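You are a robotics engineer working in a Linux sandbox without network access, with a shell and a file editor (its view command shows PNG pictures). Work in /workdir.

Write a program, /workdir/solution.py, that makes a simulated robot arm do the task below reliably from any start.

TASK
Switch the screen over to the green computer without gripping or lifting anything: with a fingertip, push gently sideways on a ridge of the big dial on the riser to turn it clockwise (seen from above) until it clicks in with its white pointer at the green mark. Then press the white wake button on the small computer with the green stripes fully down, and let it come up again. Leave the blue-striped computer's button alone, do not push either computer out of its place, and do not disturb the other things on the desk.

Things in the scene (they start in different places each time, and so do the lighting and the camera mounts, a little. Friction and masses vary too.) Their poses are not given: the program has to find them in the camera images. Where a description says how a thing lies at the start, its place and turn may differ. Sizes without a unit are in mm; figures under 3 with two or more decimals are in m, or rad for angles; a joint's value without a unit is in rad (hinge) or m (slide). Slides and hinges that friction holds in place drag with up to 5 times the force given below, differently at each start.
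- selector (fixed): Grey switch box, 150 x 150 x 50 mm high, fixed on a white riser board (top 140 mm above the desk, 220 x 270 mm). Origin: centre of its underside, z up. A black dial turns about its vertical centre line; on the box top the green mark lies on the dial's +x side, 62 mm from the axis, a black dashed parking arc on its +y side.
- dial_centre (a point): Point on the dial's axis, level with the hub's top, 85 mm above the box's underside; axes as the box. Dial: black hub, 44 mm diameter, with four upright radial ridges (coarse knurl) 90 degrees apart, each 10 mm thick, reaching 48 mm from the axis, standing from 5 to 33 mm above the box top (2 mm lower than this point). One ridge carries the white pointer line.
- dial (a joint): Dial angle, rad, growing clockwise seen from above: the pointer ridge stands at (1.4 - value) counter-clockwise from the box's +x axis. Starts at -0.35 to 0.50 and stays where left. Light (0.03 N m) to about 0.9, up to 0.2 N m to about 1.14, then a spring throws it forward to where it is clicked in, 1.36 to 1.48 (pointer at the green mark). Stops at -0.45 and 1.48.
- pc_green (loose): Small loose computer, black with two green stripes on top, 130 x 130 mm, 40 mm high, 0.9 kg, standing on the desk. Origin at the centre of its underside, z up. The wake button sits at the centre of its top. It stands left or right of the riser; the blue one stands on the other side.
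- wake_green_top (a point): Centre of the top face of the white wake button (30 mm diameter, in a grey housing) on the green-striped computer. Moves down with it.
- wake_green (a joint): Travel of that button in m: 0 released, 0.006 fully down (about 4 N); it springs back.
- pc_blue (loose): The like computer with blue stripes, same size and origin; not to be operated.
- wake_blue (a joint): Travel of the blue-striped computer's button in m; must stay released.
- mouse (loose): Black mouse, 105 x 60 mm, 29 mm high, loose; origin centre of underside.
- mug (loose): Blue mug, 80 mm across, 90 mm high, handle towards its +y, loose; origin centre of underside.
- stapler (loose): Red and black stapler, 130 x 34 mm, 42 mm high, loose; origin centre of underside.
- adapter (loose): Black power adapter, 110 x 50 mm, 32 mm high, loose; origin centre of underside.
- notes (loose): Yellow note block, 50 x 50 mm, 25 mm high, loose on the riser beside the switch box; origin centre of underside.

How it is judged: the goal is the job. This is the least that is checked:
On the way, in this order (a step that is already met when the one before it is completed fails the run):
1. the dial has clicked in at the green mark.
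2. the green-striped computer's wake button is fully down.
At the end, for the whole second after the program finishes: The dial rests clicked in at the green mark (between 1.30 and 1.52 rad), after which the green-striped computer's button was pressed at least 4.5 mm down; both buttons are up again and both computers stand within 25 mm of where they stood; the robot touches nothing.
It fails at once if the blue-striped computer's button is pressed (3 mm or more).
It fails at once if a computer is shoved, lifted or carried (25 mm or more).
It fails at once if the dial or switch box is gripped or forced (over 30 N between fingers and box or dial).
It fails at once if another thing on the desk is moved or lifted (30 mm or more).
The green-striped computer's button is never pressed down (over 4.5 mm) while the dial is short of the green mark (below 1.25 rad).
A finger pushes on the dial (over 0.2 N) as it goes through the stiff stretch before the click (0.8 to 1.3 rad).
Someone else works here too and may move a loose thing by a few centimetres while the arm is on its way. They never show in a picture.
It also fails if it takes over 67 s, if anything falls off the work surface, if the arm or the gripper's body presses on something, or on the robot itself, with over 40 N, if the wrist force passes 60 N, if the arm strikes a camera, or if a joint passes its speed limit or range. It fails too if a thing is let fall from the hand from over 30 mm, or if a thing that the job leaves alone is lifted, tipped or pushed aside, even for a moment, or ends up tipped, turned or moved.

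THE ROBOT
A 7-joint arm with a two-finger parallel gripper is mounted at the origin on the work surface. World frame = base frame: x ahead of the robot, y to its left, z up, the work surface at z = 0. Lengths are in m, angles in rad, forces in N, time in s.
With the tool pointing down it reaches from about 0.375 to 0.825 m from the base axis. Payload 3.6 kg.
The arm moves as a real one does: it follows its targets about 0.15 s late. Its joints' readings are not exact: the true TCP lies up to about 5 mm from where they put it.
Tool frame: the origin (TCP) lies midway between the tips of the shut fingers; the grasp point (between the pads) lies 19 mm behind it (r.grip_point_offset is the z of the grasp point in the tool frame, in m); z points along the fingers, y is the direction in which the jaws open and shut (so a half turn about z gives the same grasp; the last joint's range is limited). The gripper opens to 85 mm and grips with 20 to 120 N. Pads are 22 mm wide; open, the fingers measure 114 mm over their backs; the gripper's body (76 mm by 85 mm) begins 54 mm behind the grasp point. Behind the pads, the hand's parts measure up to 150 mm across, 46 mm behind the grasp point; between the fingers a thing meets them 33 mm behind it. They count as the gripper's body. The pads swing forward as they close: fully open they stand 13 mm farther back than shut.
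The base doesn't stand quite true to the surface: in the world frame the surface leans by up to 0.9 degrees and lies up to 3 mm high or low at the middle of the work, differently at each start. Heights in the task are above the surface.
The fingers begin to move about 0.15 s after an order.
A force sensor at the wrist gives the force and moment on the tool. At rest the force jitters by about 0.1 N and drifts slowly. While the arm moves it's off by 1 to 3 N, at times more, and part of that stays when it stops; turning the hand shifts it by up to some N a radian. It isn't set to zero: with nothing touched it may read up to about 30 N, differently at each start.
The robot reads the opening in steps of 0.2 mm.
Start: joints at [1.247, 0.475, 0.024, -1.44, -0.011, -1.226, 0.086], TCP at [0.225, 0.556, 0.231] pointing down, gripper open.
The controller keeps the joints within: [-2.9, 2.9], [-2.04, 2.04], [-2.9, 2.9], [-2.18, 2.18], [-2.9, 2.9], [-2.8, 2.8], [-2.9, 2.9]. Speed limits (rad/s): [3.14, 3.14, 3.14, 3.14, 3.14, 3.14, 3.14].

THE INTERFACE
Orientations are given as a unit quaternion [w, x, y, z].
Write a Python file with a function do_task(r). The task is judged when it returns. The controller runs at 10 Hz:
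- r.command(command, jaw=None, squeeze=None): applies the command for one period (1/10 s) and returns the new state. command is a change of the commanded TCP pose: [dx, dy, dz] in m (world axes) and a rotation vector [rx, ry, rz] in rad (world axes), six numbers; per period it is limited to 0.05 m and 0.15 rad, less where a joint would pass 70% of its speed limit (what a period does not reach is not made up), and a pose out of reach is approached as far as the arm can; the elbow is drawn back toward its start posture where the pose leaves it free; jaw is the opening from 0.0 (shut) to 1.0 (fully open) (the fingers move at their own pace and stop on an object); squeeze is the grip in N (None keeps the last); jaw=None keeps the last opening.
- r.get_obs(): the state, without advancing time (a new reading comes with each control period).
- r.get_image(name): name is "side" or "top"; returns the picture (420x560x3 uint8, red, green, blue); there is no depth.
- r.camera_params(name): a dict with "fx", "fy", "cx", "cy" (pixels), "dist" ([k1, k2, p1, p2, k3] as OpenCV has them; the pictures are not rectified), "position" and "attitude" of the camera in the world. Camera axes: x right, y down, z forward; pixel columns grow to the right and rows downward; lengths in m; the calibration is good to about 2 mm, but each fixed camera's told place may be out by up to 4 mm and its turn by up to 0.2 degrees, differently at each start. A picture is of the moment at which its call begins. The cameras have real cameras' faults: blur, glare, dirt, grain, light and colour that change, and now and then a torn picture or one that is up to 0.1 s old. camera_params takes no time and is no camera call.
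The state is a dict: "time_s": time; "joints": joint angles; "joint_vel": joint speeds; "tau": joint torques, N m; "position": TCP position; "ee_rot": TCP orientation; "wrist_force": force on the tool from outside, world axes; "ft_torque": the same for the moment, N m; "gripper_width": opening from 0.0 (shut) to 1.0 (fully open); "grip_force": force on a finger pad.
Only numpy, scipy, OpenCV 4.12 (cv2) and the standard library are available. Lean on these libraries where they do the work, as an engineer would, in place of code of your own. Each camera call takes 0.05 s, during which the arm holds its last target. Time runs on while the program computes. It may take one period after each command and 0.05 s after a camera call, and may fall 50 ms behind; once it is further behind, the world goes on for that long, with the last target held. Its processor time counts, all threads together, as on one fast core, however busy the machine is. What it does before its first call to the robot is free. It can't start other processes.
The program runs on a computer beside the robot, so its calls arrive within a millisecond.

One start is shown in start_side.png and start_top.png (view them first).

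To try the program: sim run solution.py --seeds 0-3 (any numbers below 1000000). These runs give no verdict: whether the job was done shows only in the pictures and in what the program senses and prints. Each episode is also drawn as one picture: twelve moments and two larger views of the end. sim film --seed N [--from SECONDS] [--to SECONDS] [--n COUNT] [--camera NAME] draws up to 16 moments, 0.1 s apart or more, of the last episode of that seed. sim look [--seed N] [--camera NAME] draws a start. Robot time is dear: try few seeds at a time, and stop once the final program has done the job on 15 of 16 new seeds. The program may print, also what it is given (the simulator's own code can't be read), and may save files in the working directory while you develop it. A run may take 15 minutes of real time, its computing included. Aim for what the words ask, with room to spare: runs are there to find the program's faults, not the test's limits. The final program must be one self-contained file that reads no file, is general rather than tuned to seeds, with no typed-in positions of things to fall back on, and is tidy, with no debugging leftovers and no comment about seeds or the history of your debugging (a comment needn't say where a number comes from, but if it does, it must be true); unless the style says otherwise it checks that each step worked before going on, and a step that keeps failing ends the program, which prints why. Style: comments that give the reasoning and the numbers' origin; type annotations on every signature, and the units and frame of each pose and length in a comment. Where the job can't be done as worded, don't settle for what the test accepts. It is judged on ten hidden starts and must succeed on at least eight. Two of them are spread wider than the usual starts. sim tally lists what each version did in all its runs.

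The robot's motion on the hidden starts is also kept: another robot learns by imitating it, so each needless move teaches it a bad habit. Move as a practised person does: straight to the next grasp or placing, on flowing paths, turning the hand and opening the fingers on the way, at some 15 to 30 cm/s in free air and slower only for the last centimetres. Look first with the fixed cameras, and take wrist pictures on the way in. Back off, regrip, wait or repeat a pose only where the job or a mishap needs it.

View /workdir/start_side.png

View /workdir/start_top.png

```bash
cd /workdir; ls -la; sim --help; nproc; python3 -V
```

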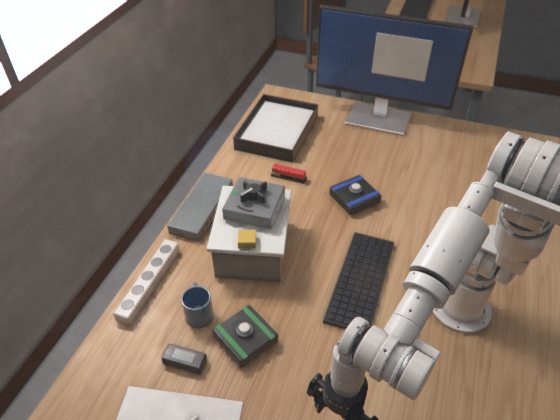

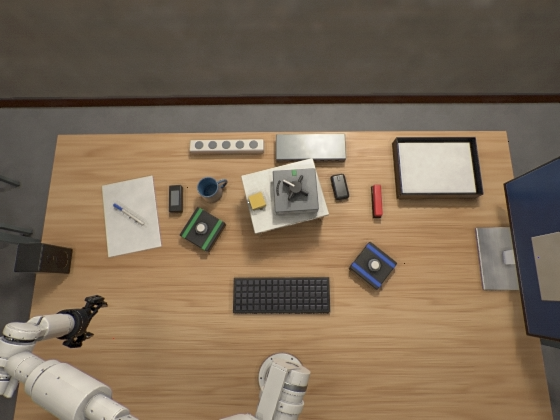

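```text
total 616
drwxr-xr-x  3 agent agent   4096 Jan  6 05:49 .
drwxr-xr-x 23 root  root    4096 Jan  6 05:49 ..
drwxr-xr-x  2 agent agent   4096 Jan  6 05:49 pics
-rw-r--r--  1 agent agent 334809 Jan  1  1970 start_side.png
-rw-r--r--  1 agent agent 280614 Jan  1  1970 start_top.png
usage: sim [-h] {run,look,film,tally} ...

positional arguments:
  {run,look,film,tally}

options:
  -h, --help            show this help message and exit
4
Python 3.13.15
```

```bash
cd /workdir; for c in run look film tally; do sim $c --help; done; ls pics; python3 -c "
import cv2
for n,b in (('top',(230,150,340,240)),('side',(200,165,310,285))):
    im=cv2.imread(f'start_{n}.png')[b[1]:b[3],b[0]:b[2]]
    cv2.imwrite(f'/tmp/z_{n}.png',cv2.resize(im,None,fx=8,fy=8,interpolation=cv2.INTER_CUBIC))
"; pip list 2>/dev/null
```

View /tmp/z_top.png

View /tmp/z_side.png

```text
usage: sim run [-h] [--seeds SEEDS] [--film] program

positional arguments:
  program

options:
  -h, --help     show this help message and exit
  --seeds SEEDS
  --film
usage: sim look [-h] [--seed SEED] [--camera CAMERA]

options:
  -h, --help       show this help message and exit
  --seed SEED
  --camera CAMERA
usage: sim film [-h] [--seed SEED] [--from START] [--to STOP] [--n N]
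                [--camera CAMERA]

options:
  -h, --help       show this help message and exit
  --seed SEED
  --from START
  --to STOP
  --n N
  --camera CAMERA
usage: sim tally [-h] [program]

positional arguments:
  program

options:
  -h, --help  show this help message and exit
```

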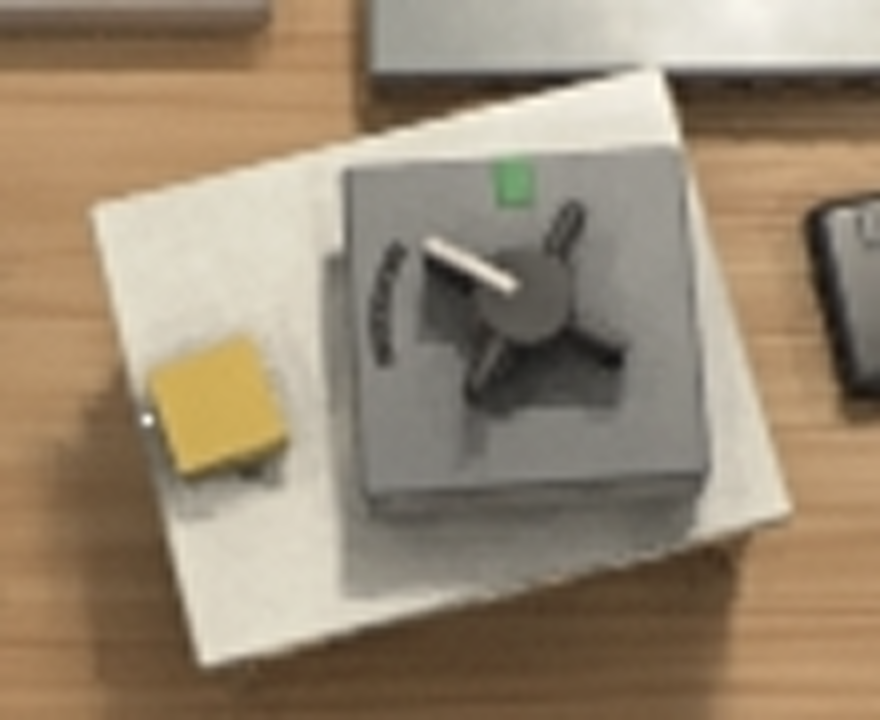

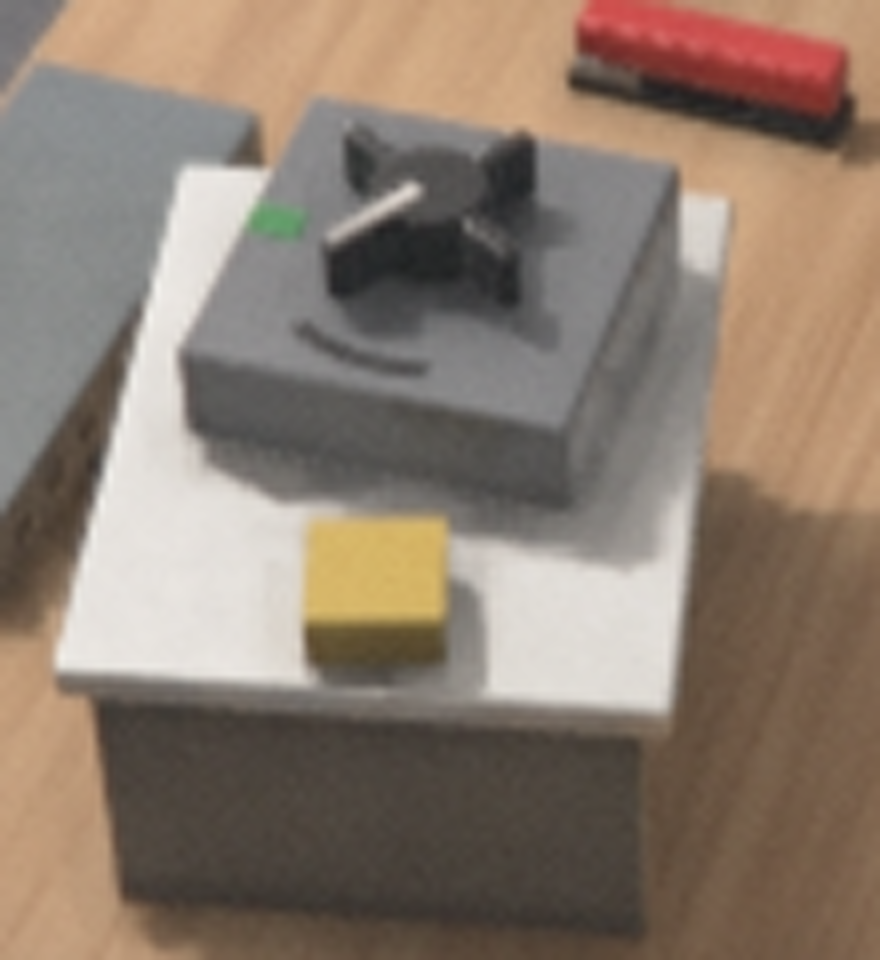

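```bash
cd /workdir; mkdir -p data; cat > probe.py <<'E'
import numpy as np, pickle, time, os
def do_task(r):
    d={'obs':r.get_obs(),'cam':{n:r.camera_params(n) for n in('top','side')},'im':{n:[r.get_image(n) for _ in range(3)] for n in('top','side')}}
    print(d['obs'],d['cam'],r.grip_point_offset, [a for a in dir(r) if a[0]!='_'])
    k=0
    while os.path.exists(f'/workdir/data/p{k}.pkl'):k+=1
    pickle.dump(d,open(f'/workdir/data/p{k}.pkl','wb'))
E
time sim run probe.py --seeds 0-1; time sim look --seed 2; ls -la . pics data
```

```text
seed 0: ran (1.6 s)
  peaks (forces smoothed over 0.04 s; joint_speed as a share of its limit): {'wrist_N': 0.01, 'joint_speed': 0.0}
  printed:
    {'time_s': 0.0, 'joints': array([ 1.24582286,  0.47554732,  0.02651445, -1.44376477, -0.01142905,
           -1.22394139,  0.08425206]), 'joint_vel': array([-0.0034486 , -0.00176731, -0.00288637,  0.00023506,  0.00128594,
            0.00538498,  0.0004587 ]), 'tau': array([-2.83282764e-01, -4.90709788e+01, -2.37911960e+00,  1.35391919e+01,
           -1.69791131e+00,  1.47328176e-02,  1.68657682e-02]), 'position': array([0.22400487, 0.55581937, 0.22980331]), 'ee_rot': array([-7.50477593e-05,  8.28300635e-01,  5.60282977e-01, -1.01838377e-03]), 'wrist_force': array([  7.5518682 ,  14.69331649, -24.62269899]), 'ft_torque': array([ 0.36043574, -0.44844875, -0.15815373]), 'grip_force': 0.0, 'gripper_width': 1.0011709601873535} {'top': {'fx': 342.69374999999997, 'fy': 342.26500000000004, 'cx': 286.12375, 'cy': 211.53875000000002, 'dist': array([-0.05285,  0.06207,  0.00023,  0.00036, -0.02104]), 'position': array([ 0.31939087, -0.03682508,  1.2952735 ]), 'attitude': array([ 0.07775873, -0.69443569,  0.71168766, -0.07220335])}, 'side': {'fx': 529.8125, 'fy': 529.8125, 'cx': 276.08750000000003, 'cy': 217.11249999999998, 'dist': array([0.0188, 0.    , 0.    , 0.    , 0.    ]), 'position': array([0.19078628, 0.98087334, 1.25865467]), 'attitude': array([ 0.06392199, -0.17143882,  0.91066779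, -0.37041447])}} -0.0187 ['PlanningError', 'camera_params', 'command', 'get_image', 'get_obs', 'grip_point_offset']
seed 1: ran (1.6 s)
  peaks (forces smoothed over 0.04 s; joint_speed as a share of its limit): {'wrist_N': 0.31, 'joint_speed': 0.0}
  printed:
    {'time_s': 0.0, 'joints': array([ 1.25037686,  0.47924151,  0.02644131, -1.44379923, -0.011478  ,
           -1.22467477,  0.08613203]), 'joint_vel': array([ 0.00144103, -0.0015725 ,  0.0042653 ,  0.003445  ,  0.00306623,
            0.00273363,  0.00155654]), 'tau': array([-8.50463196e-01, -3.70374721e+01, -2.37651186e+00,  1.36826613e+01,
           -1.65236433e+00,  1.16272528e-01,  1.64515217e-02]), 'position': array([0.22142697, 0.55650749, 0.22758804]), 'ee_rot': array([ 0.00132542,  0.82756133,  0.56136698, -0.00275764]), 'wrist_force': array([  2.23742797, -13.88020962,  -6.34585968]), 'ft_torque': array([-0.15428348,  0.04886786, -0.17065021]), 'grip_force': 0.0, 'gripper_width': 1.0011709601873535} {'top': {'fx': 342.69374999999997, 'fy': 342.26500000000004, 'cx': 286.12375, 'cy': 211.53875000000002, 'dist': array([-0.05285,  0.06207,  0.00023,  0.00036, -0.02104]), 'position': array([ 0.32038485, -0.01511028,  1.31824358]), 'attitude': array([ 0.07438558, -0.68899845,  0.71729444, -0.07236434])}, 'side': {'fx': 529.8125, 'fy': 529.8125, 'cx': 276.08750000000003, 'cy': 217.11249999999998, 'dist': array([0.0188, 0.    , 0.    , 0.    , 0.    ]), 'position': array([0.20566796, 1.00692166, 1.26520286]), 'attitude': array([ 0.06428487, -0.15404108,  0.91392249, -0.36997903])}} -0.0187 ['PlanningError', 'camera_params', 'command', 'get_image', 'get_obs', 'grip_point_offset']
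2 run
picture: /workdir/pics/look_1.png
.:
total 624
drwxr-xr-x  4 agent agent   4096 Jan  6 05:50 .
drwxr-xr-x 23 root  root    4096 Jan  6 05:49 ..
drwxr-xr-x  2 agent agent   4096 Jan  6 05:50 data
drwxr-xr-x  2 agent agent   4096 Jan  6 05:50 pics
-rw-r--r--  1 agent agent    402 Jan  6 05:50 probe.py
-rw-r--r--  1 agent agent 334809 Jan  1  1970 start_side.png
-rw-r--r--  1 agent agent 280614 Jan  1  1970 start_top.png

data:
total 8280
drwxr-xr-x 2 agent agent    4096 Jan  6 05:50 .
drwxr-xr-x 4 agent agent    4096 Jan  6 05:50 ..
-rw-r--r-- 1 agent agent 4235235 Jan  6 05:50 p0.pkl
-rw-r--r-- 1 agent agent 4235235 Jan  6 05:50 p1.pkl

pics:
total 336
drwxr-xr-x 2 agent agent   4096 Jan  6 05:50 .
drwxr-xr-x 4 agent agent   4096 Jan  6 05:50 ..
-rw-r--r-- 1 agent agent 334650 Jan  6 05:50 look_1.png

real	0m7.301s
user	0m0.039s
sys	0m0.004s

real	0m3.632s
user	0m0.036s
sys	0m0.018s
```

View /workdir/pics/look_1.png

```bash
cd /workdir; sed -i '/print(/d' probe.py; sim run probe.py --seeds 2-15 | grep seed; python3 -c "
import pickle,cv2,numpy as np
for n in('top','side'):
    ims=[pickle.load(open(f'data/p{k}.pkl','rb'))['im'][n][0][...,::-1] for k in range(16)]
    ims=[i[100:340,110:450] if n=='top' else i[130:400,110:450] for i in ims]
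    cv2.imwrite(f'/tmp/m_{n}.png',cv2.resize(np.vstack([np.hstack(ims[i*4:i*4+4]) for i in range(4)]),None,fx=1.4,fy=1.4,interpolation=cv2.INTER_CUBIC))
"
```

View /tmp/m_top.png

View /tmp/m_side.png

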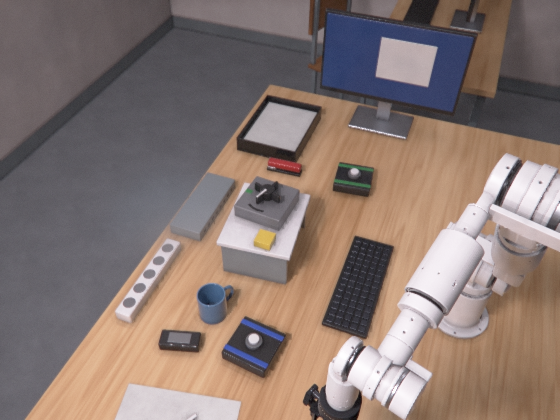

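```text
seed 2: ran (1.6 s)
seed 3: ran (1.6 s)
seed 4: ran (1.6 s)
seed 5: ran (1.6 s)
seed 6: ran (1.6 s)
seed 7: ran (1.6 s)
seed 8: ran (1.6 s)
seed 9: ran (1.6 s)
seed 10: ran (1.6 s)
seed 11: ran (1.6 s)
seed 12: ran (1.6 s)
seed 13: ran (1.6 s)
seed 14: ran (1.6 s)
seed 15: ran (1.6 s)
```

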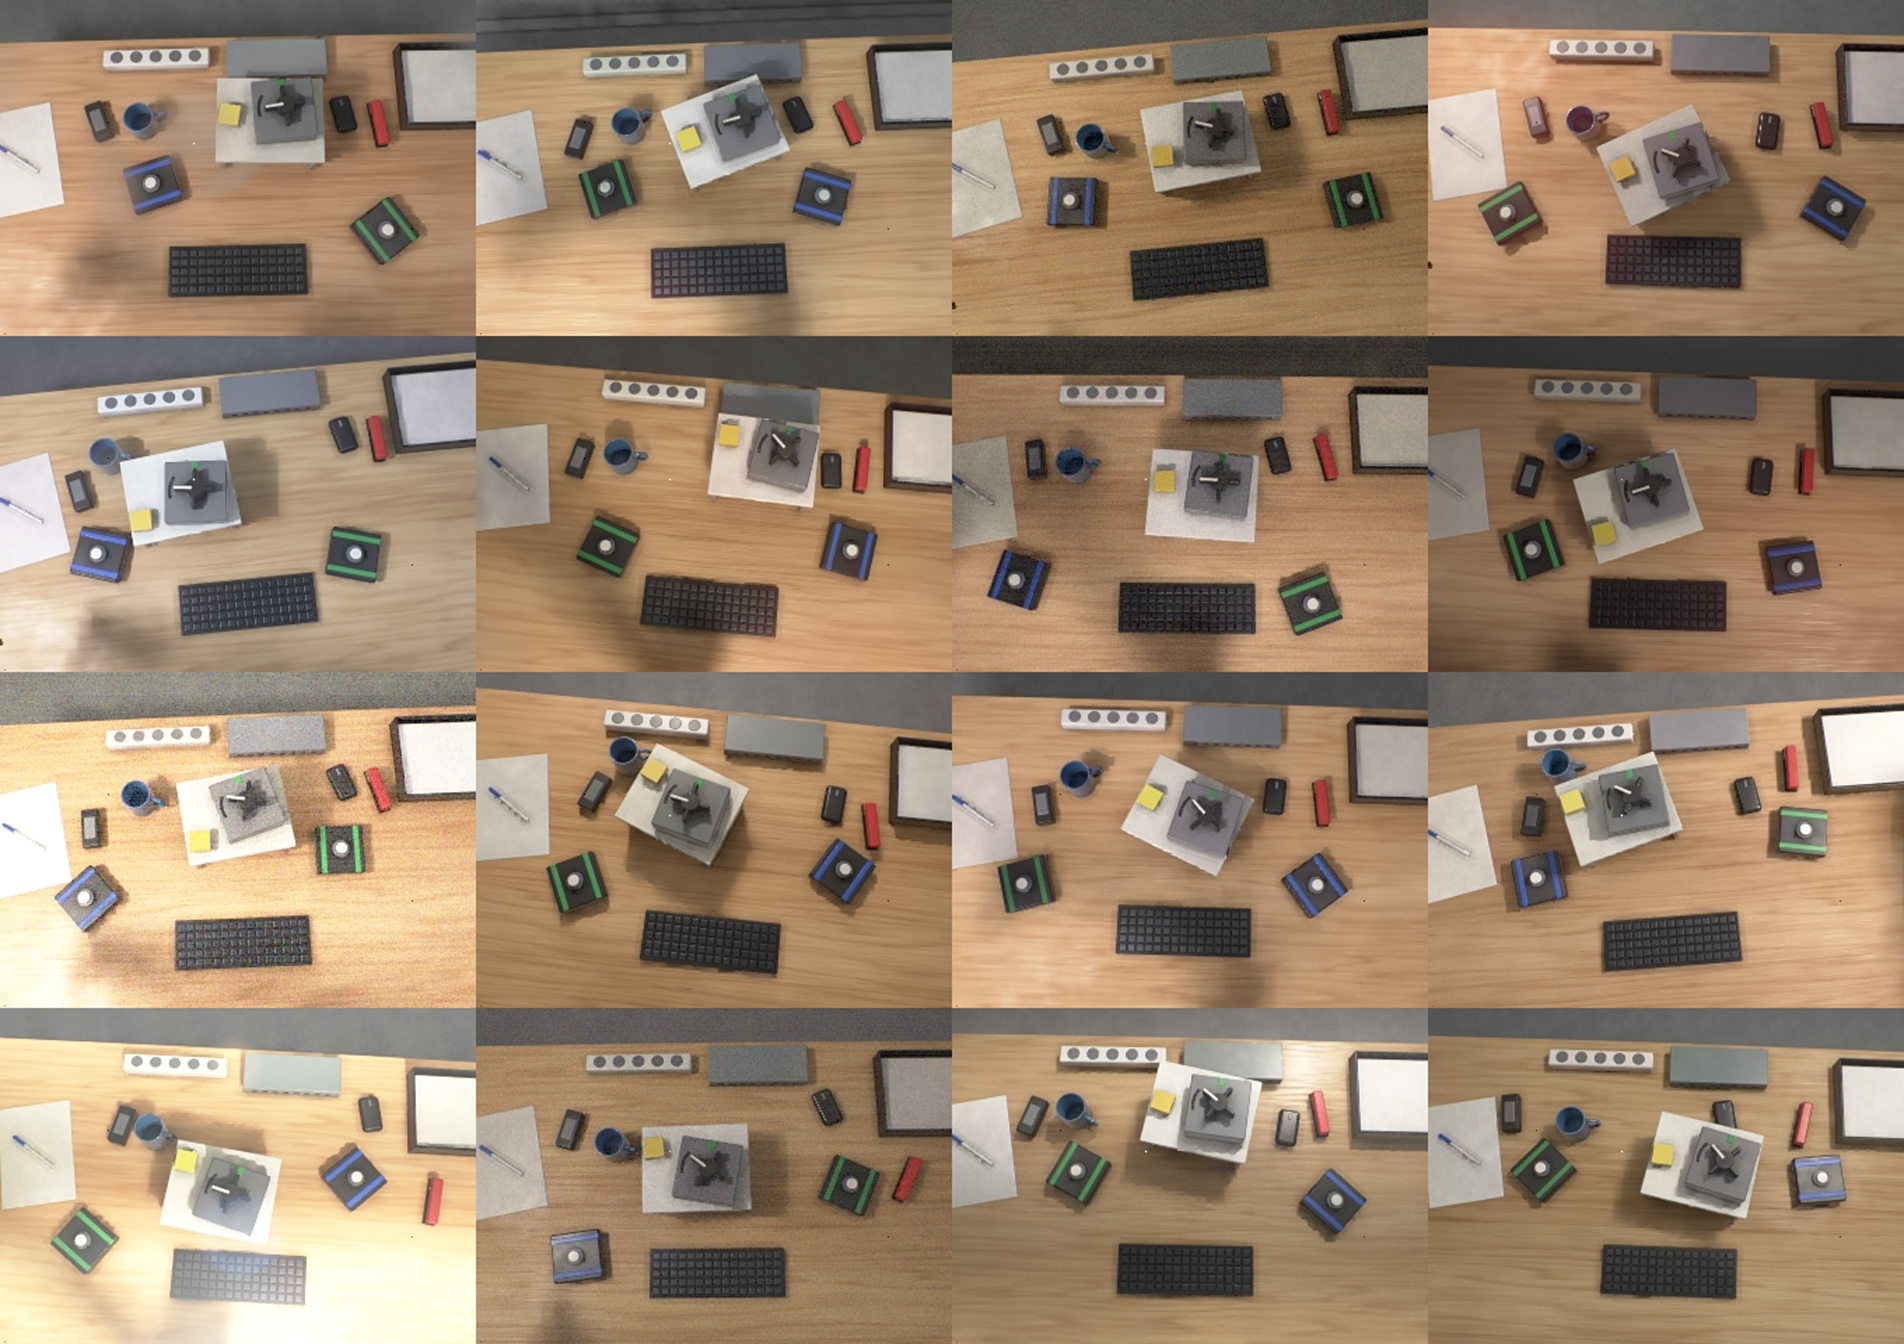

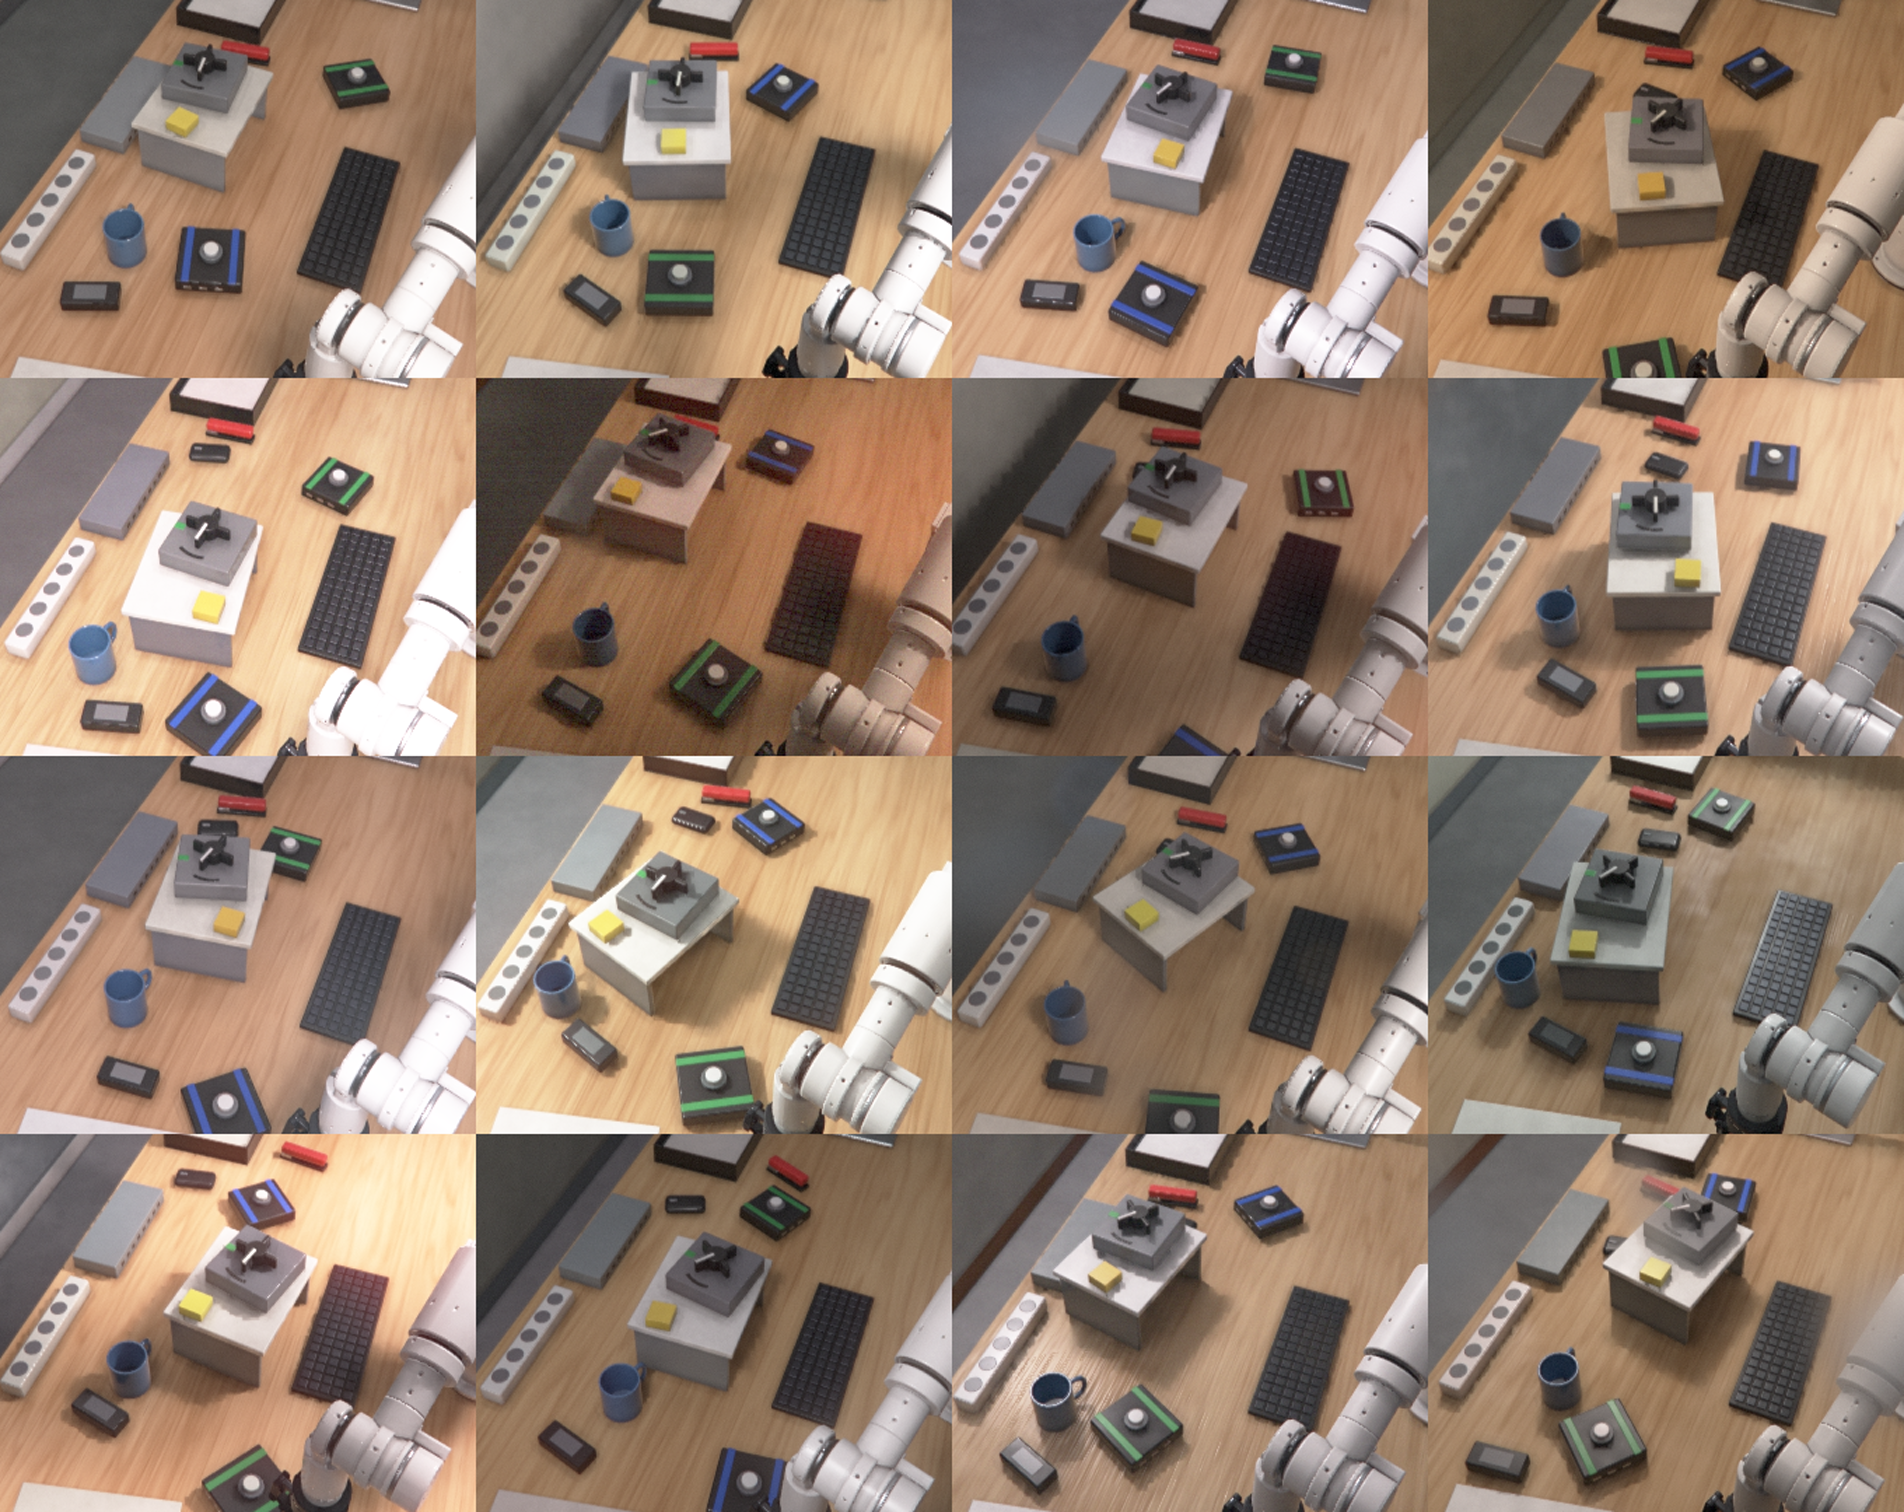

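```bash
cd /workdir; cat > dev.py <<'E'
import pickle,cv2,numpy as np
from scipy.spatial.transform import Rotation as R
def load(k): return pickle.load(open(f'/workdir/data/p{k}.pkl','rb'))
def proj(c,P):
    q=(P-c['position'])@R.from_quat(np.roll(c['attitude'],-1)).as_matrix()
    x,y=q[...,0]/q[...,2],q[...,1]/q[...,2];k1,k2,p1,p2,k3=c['dist'];s=x*x+y*y;g=1+s*(k1+s*(k2+s*k3))
    return np.stack([c['fx']*(x*g+2*p1*x*y+p2*(s+2*x*x))+c['cx'],c['fy']*(y*g+p1*(s+2*y*y)+2*p2*x*y)+c['cy']],-1)
def ortho(c,im,cx,cy,z,h,res,yaw=0):
    a=np.arange(h,-h-1e-9,-res);X,Y=np.meshgrid(a,a,indexing='ij')
    P=np.stack([cx+X*np.cos(yaw)-Y*np.sin(yaw),cy+X*np.sin(yaw)+Y*np.cos(yaw),0*X+z],-1)
    return cv2.remap(im,proj(c,P).astype('f4'),None,cv2.INTER_CUBIC)
E
python3 -c "
from dev import *
rows=[]
for k in (0,5,8,12):
    d=load(k)
    rows.append(np.hstack([ortho(d['cam'][n],d['im'][n][0],.6,-.05,.19,.22,.001) for n in('top','side')]))
cv2.imwrite('/tmp/a.png',np.vstack([np.hstack(rows[:2]),np.hstack(rows[2:])])[...,::-1])
d=load(9);im=d['im']['side'][0]
cv2.imwrite('/tmp/b.png',np.hstack([cv2.resize(im[325:400,240:330],None,fx=10,fy=10,interpolation=cv2.INTER_CUBIC),cv2.resize(im[150:225,280:370],None,fx=10,fy=10,interpolation=cv2.INTER_CUBIC)])[...,::-1])
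"
```

View /tmp/a.png

View /tmp/b.png

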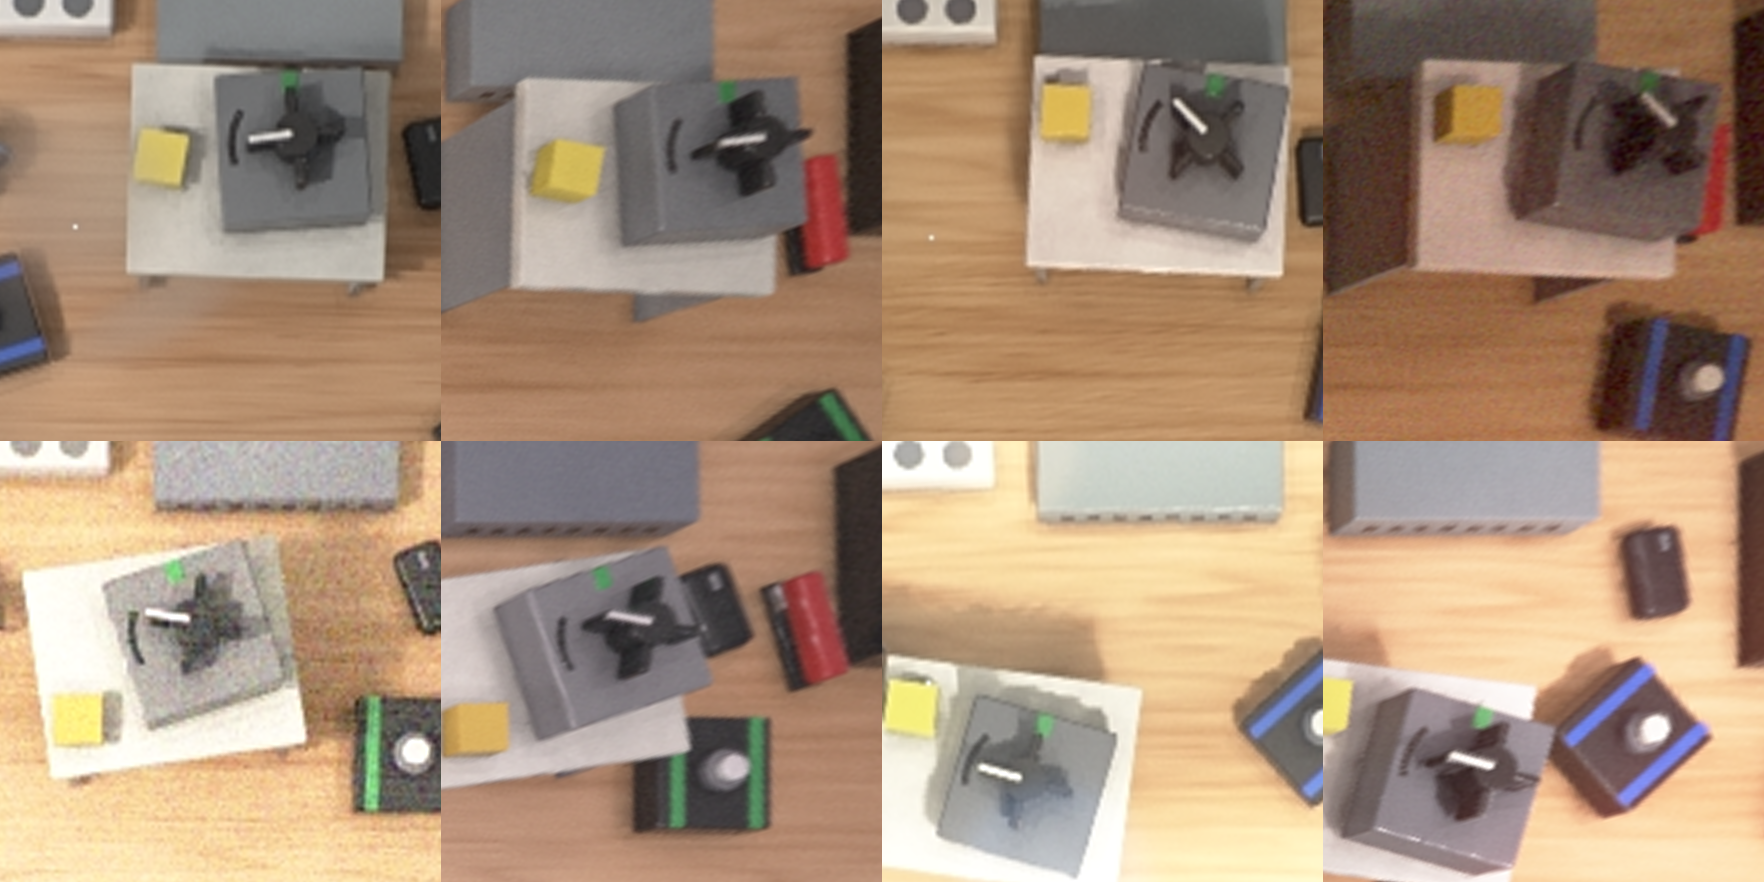

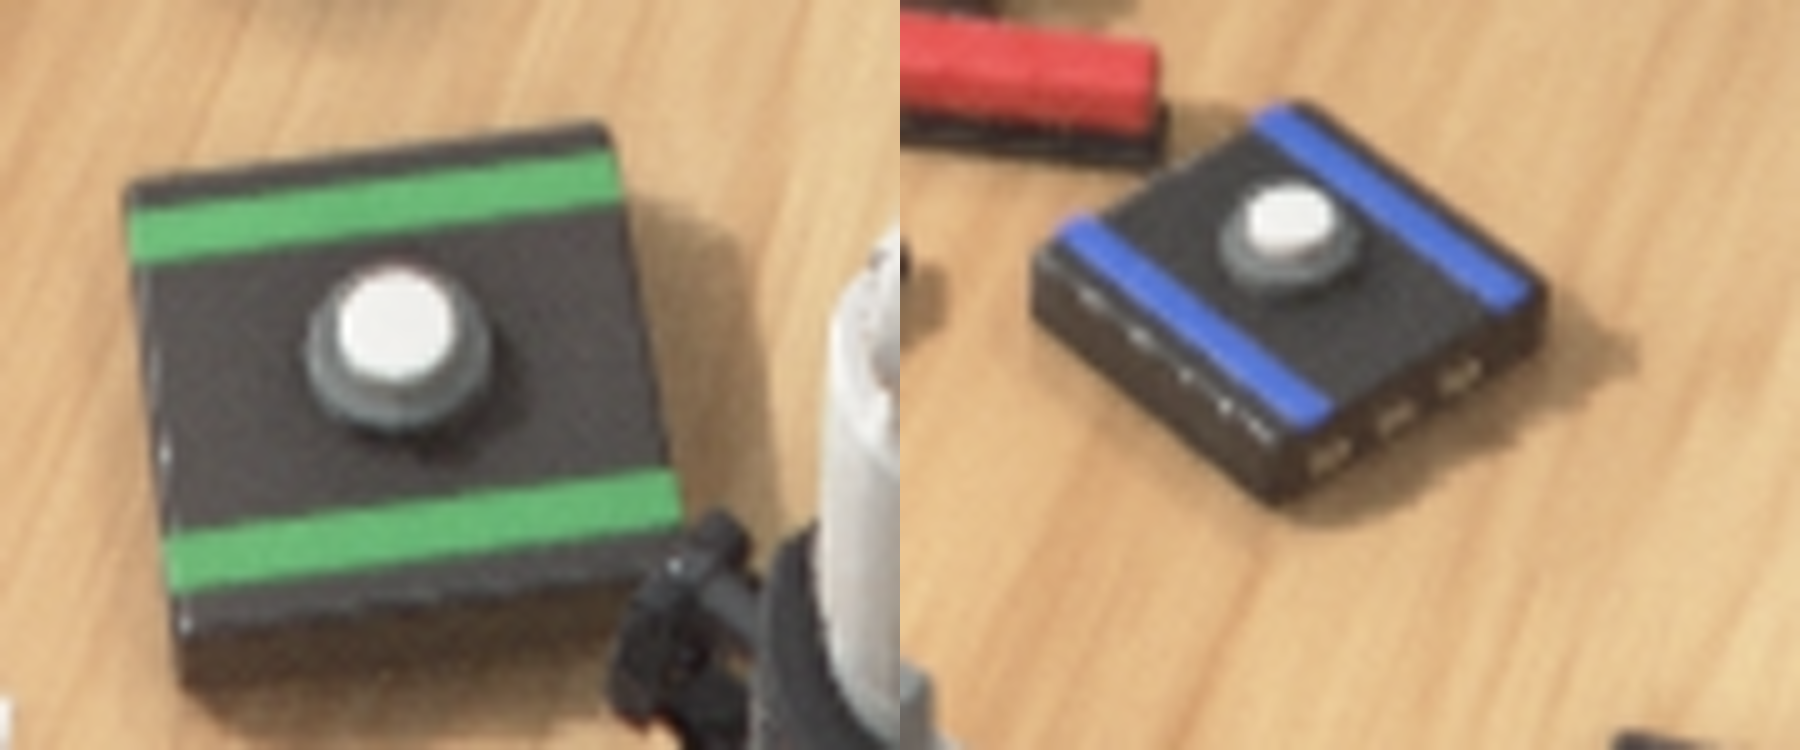

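```bash
cd /workdir; cat > vis.py <<'E'
from dataclasses import dataclass
from typing import Any, Callable

import cv2
import numpy as np
from scipy.optimize import minimize
from scipy.spatial.transform import Rotation
from scipy.special import expit

BOX_TOP = 0.190
HUB_TOP = 0.225
MARK_RADIUS = 0.062
DIAL_AT_MARK = 1.4
PC_TOP = 0.040
BUTTON_TOP = 0.060

@dataclass
class Pattern:
    channel: str
    height: float
    points: np.ndarray
    shape: np.ndarray

def make_pattern(channel, height, depth, margin, pitch):
    axis = np.arange(-0.1, 0.1001, pitch)
    points = (axis[:, None] + 1j * axis).ravel()
    points = points[depth(points) > -margin]
    shape = expit(depth(points) / 0.0013)
    shape -= shape.mean()
    return Pattern(channel, height, points.astype(np.complex64), (shape / np.linalg.norm(shape)).astype(np.float32))

def bar(x, y, hx, hy):
    return lambda p: np.minimum(hx - abs(p.real - x), hy - abs(abs(p.imag) - y))

MARK = make_pattern("green", BOX_TOP, bar(MARK_RADIUS, 0, .010, .008), .006, .002)
ARC = make_pattern("dark", BOX_TOP, lambda p: np.minimum(.0025 - abs(abs(p) - .062), .062 * (.42 - abs(np.angle(p) - 1.4))), .007, .002)
POINTER = make_pattern("light", HUB_TOP, bar(.027, 0, .021, .003), .006, .002)
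STRIPES = make_pattern("green", PC_TOP, bar(0, .045, .064, .008), .007, .004)
BUTTON = make_pattern("light", BUTTON_TOP, lambda p: .015 - abs(p), .010, .002)

class View:
    def __init__(self, camera, picture):
        k = np.array([[camera["fx"], 0, camera["cx"]], [0, camera["fy"], camera["cy"]], [0, 0, 1]])
        self.position = np.asarray(camera["position"])
        to_camera = Rotation.from_quat(np.roll(camera["attitude"], -1)).as_matrix().T
        self.projection = k @ np.c_[to_camera, -to_camera @ self.position]
        rgb = cv2.undistort(picture, k, np.asarray(camera["dist"])).astype(np.float32)
        self.rgb=rgb
        red, green, blue = cv2.split(cv2.GaussianBlur(rgb, (0, 0), 0.6))
        light = (red + green + blue) / 3
        self.channels = {"light": light, "dark": -light, "green": green - np.maximum(red, blue)}
    def sample(self, channel, points, height):
        h = np.c_[self.projection[:, :2], self.projection[:, 2:] @ [height, 1]]
        xy = np.ascontiguousarray(points, np.complex64).view(np.float32).reshape(*points.shape, 2)
        return cv2.remap(self.channels[channel], cv2.perspectiveTransform(xy, h), None, cv2.INTER_LINEAR)
    def match(self, pattern, centre, yaw):
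        centre, turn = np.broadcast_arrays(np.asarray(centre, np.complex64), np.exp(1j * np.asarray(yaw)).astype(np.complex64))
        seen = self.sample(pattern.channel, centre.reshape(-1, 1) + turn.reshape(-1, 1) * pattern.points, pattern.height)
        spread = np.sqrt((seen.var(axis=1) + 2.0**2) * seen.shape[1])
        return (np.einsum("ij,j", seen, pattern.shape) / spread).reshape(centre.shape)
    def spots(self, channel, height, radius, count):
        pitch = 0.004
        grid = np.arange(0.2, 0.95, pitch)[:, None] + 1j * np.arange(-0.7, 0.7, pitch)
        plan = cv2.GaussianBlur(self.sample(channel, grid, height), (0, 0), 1.0)
        n = round(radius / pitch)
        ring = cv2.circle(np.zeros((2 * n + 1, 2 * n + 1), np.uint8), (n, n), n, 1)
        rise = plan - cv2.dilate(plan, ring)
        peaks = (plan == cv2.dilate(plan, np.ones((5, 5)))) & (rise > 0)
        return grid[peaks][np.argsort(-rise[peaks])[:count]]

def polish(score, start, steps):
    n = len(start)
    fit = minimize(lambda u: -float(score(start + u * steps)), np.zeros(n), method="Nelder-Mead",
        options={"initial_simplex": np.r_[np.zeros((1, n)), np.eye(n)], "xatol": 0.05, "fatol": 1e-3, "maxfev": 200})
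    return start + fit.x * steps, -fit.fun

def box_score(view, centre, yaw, dial):
    return (view.match(MARK, centre, yaw) + view.match(ARC, centre, yaw) + view.match(POINTER, centre, yaw + DIAL_AT_MARK - dial)) / 3

def find_box(view):
    marks = view.spots("green", BOX_TOP, 0.020, 5)
    yaw = np.arange(-np.pi, np.pi, 0.06)
    centre = (marks[:, None] - MARK_RADIUS * np.exp(1j * yaw))
    yaw = np.broadcast_to(yaw, centre.shape).ravel(); centre = centre.ravel()
    best = np.argsort(-view.match(MARK, centre, yaw) - view.match(ARC, centre, yaw))[:40]
    centre, yaw, dial = centre[best, None], yaw[best, None], np.arange(-0.45, 1.5, 0.08)
    s = box_score(view, centre, yaw, dial)
    i, j = np.unravel_index(s.argmax(), s.shape)
    return polish(lambda p: box_score(view, complex(p[0], p[1]), p[2], p[3]), np.array([centre[i,0].real, centre[i,0].imag, yaw[i,0], dial[j]]), np.array([.002, .002, .04, .05]))

def pc_score(view, centre, yaw):
    return (view.match(STRIPES, centre, yaw) + view.match(BUTTON, centre, 0.0)) / 2

def find_pc(view):
    centre = view.spots("light", BUTTON_TOP, 0.026, 12)[:, None]
    yaw = np.arange(0, np.pi, 0.08)
    s = pc_score(view, centre, yaw)
    i, j = np.unravel_index(s.argmax(), s.shape)
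    return polish(lambda p: pc_score(view, complex(p[0], p[1]), p[2]), np.array([centre[i,0].real, centre[i,0].imag, yaw[j]]), np.array([.002, .002, .04]))
E
cat > t1.py <<'E'
from vis import *; from dev import *; import time
np.set_printoptions(precision=3,suppress=True,linewidth=200)
acc={}
for k in range(16):
    d=load(k);o=[]
    t=time.process_time()
    for n in('top','side'):
        v=View(d['cam'][n],d['im'][n][0]);b,s=find_box(v);p,q=find_pc(v);o.append((b,s,p,q))
        f=lambda key,*a:acc.setdefault((n,key),[]).append(ortho(d['cam'][n],d['im'][n][0],*a))
        f(0,b[0],b[1],.19,.1,.0005,b[2]);f(1,b[0],b[1],.225,.1,.0005,b[2]+1.4-b[3]);f(2,p[0],p[1],.04,.1,.0005,p[2]);f(3,p[0],p[1],BUTTON_TOP,.1,.0005,0)
    print(k,o[0][0],o[1][0]-o[0][0],np.array([o[0][1],o[1][1]]),o[0][2],o[1][2]-o[0][2],np.array([o[0][3],o[1][3]]),round(time.process_time()-t,2))
def g(a):
    a=np.mean(a,0).astype('u1').copy()
    a[::50,::4]=(255,0,0);a[::4,::50]=(255,0,0);return a
cv2.imwrite('/tmp/a.png',cv2.resize(np.vstack([np.hstack([g(acc[n,i]) for i in range(4)]) for n in('top','side')])[...,::-1],None,fx=1.2,fy=1.2))
pickle.dump(acc,open('/tmp/acc.pkl','wb'))
E
python3 t1.py
```

View /tmp/a.png

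```text
0 [ 0.677 -0.123  0.07  -0.254] [-0.01   0.002  0.     0.055] [0.924 0.903] [ 0.386 -0.385  0.611] [-0.006  0.006  0.002] [0.921 0.865] 0.29
1 [ 0.647 -0.066  0.322 -0.075] [ 0.001 -0.004 -0.004 -0.033] [0.931 0.933] [0.516 0.301 0.314] [ 0.002 -0.007  0.011] [0.943 0.937] 0.26
2 [ 0.622 -0.071 -0.077  0.11 ] [0.002 0.005 0.013 0.01 ] [0.935 0.927] [ 0.434 -0.433  0.117] [ 0.003  0.012 -0.007] [0.91  0.861] 0.26
3 [ 0.531 -0.017  0.327  0.487] [-0.001  0.001 -0.019  0.006] [0.926 0.921] [0.405 0.441 2.128] [-0.001  0.003 -0.003] [0.951 0.933] 0.25
4 [ 0.567  0.095 -0.071 -0.113] [ 0.001 -0.     0.019  0.018] [0.93  0.945] [ 0.387 -0.29   1.279] [0.003 0.007 0.005] [0.961 0.914] 0.26
5 [ 0.674 -0.152 -0.18   0.45 ] [0.003 0.006 0.018 0.04 ] [0.933 0.856] [0.419 0.287 1.243] [0.002 0.003 0.013] [0.945 0.942] 0.25
6 [ 0.59  -0.079 -0.135 -0.258] [ 0.003 -0.002  0.019  0.016] [0.923 0.902] [ 0.304 -0.324  1.929] [ 0.002 -0.     0.002] [0.95  0.949] 0.25
7 [ 0.567  0.023  0.294 -0.235] [-0.003 -0.004  0.012  0.003] [0.906 0.879] [0.423 0.332 0.385] [-0.003 -0.004  0.001] [0.934 0.952] 0.26
8 [ 0.632 -0.023  0.319  0.33 ] [-0.006  0.012  0.019  0.01 ] [0.913 0.916] [ 0.531 -0.272  3.125] [-0.004  0.012 -3.124] [0.914 0.791] 0.26
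9 [ 0.602  0.075 -0.248 -0.195] [ 0.005 -0.002  0.029  0.019] [0.91 0.92] [0.405 0.369 0.474] [ 0.004 -0.001 -0.003] [0.942 0.966] 0.26
10 [ 0.569 -0.048 -0.301  0.376] [-0.002  0.008  0.018  0.023] [0.941 0.913] [0.404 0.431 0.287] [-0.002  0.002  0.007] [0.919 0.941] 0.26
11 [0.638 0.07  0.117 0.468] [ 0.003  0.     0.003 -0.006] [0.881 0.797] [ 0.555 -0.375  1.392] [ 0.006 -0.004  0.008] [0.944 0.93 ] 0.26
12 [ 0.477  0.025 -0.284 -0.201] [0.008 0.002 0.01  0.002] [0.896 0.884] [0.354 0.416 0.942] [ 0.008  0.006 -0.005] [0.936 0.901] 0.25
13 [ 0.542  0.019 -0.176  0.318] [-0.006 -0.001  0.015  0.038] [0.934 0.919] [ 0.522 -0.359  2.723] [-0.006  0.002  0.002] [0.936 0.909] 0.27
14 [ 0.684 -0.068 -0.112  0.444] [ 0.005 -0.006 -0.003  0.008] [0.924 0.869] [0.539 0.299 2.666] [ 0.004 -0.002 -0.004] [0.95  0.958] 0.26
15 [ 0.55  -0.122 -0.265  0.47 ] [-0.005  0.004  0.005  0.05 ] [0.938 0.821] [0.549 0.358 2.414] [-0.003 -0.001  0.002] [0.943 0.925] 0.26
```

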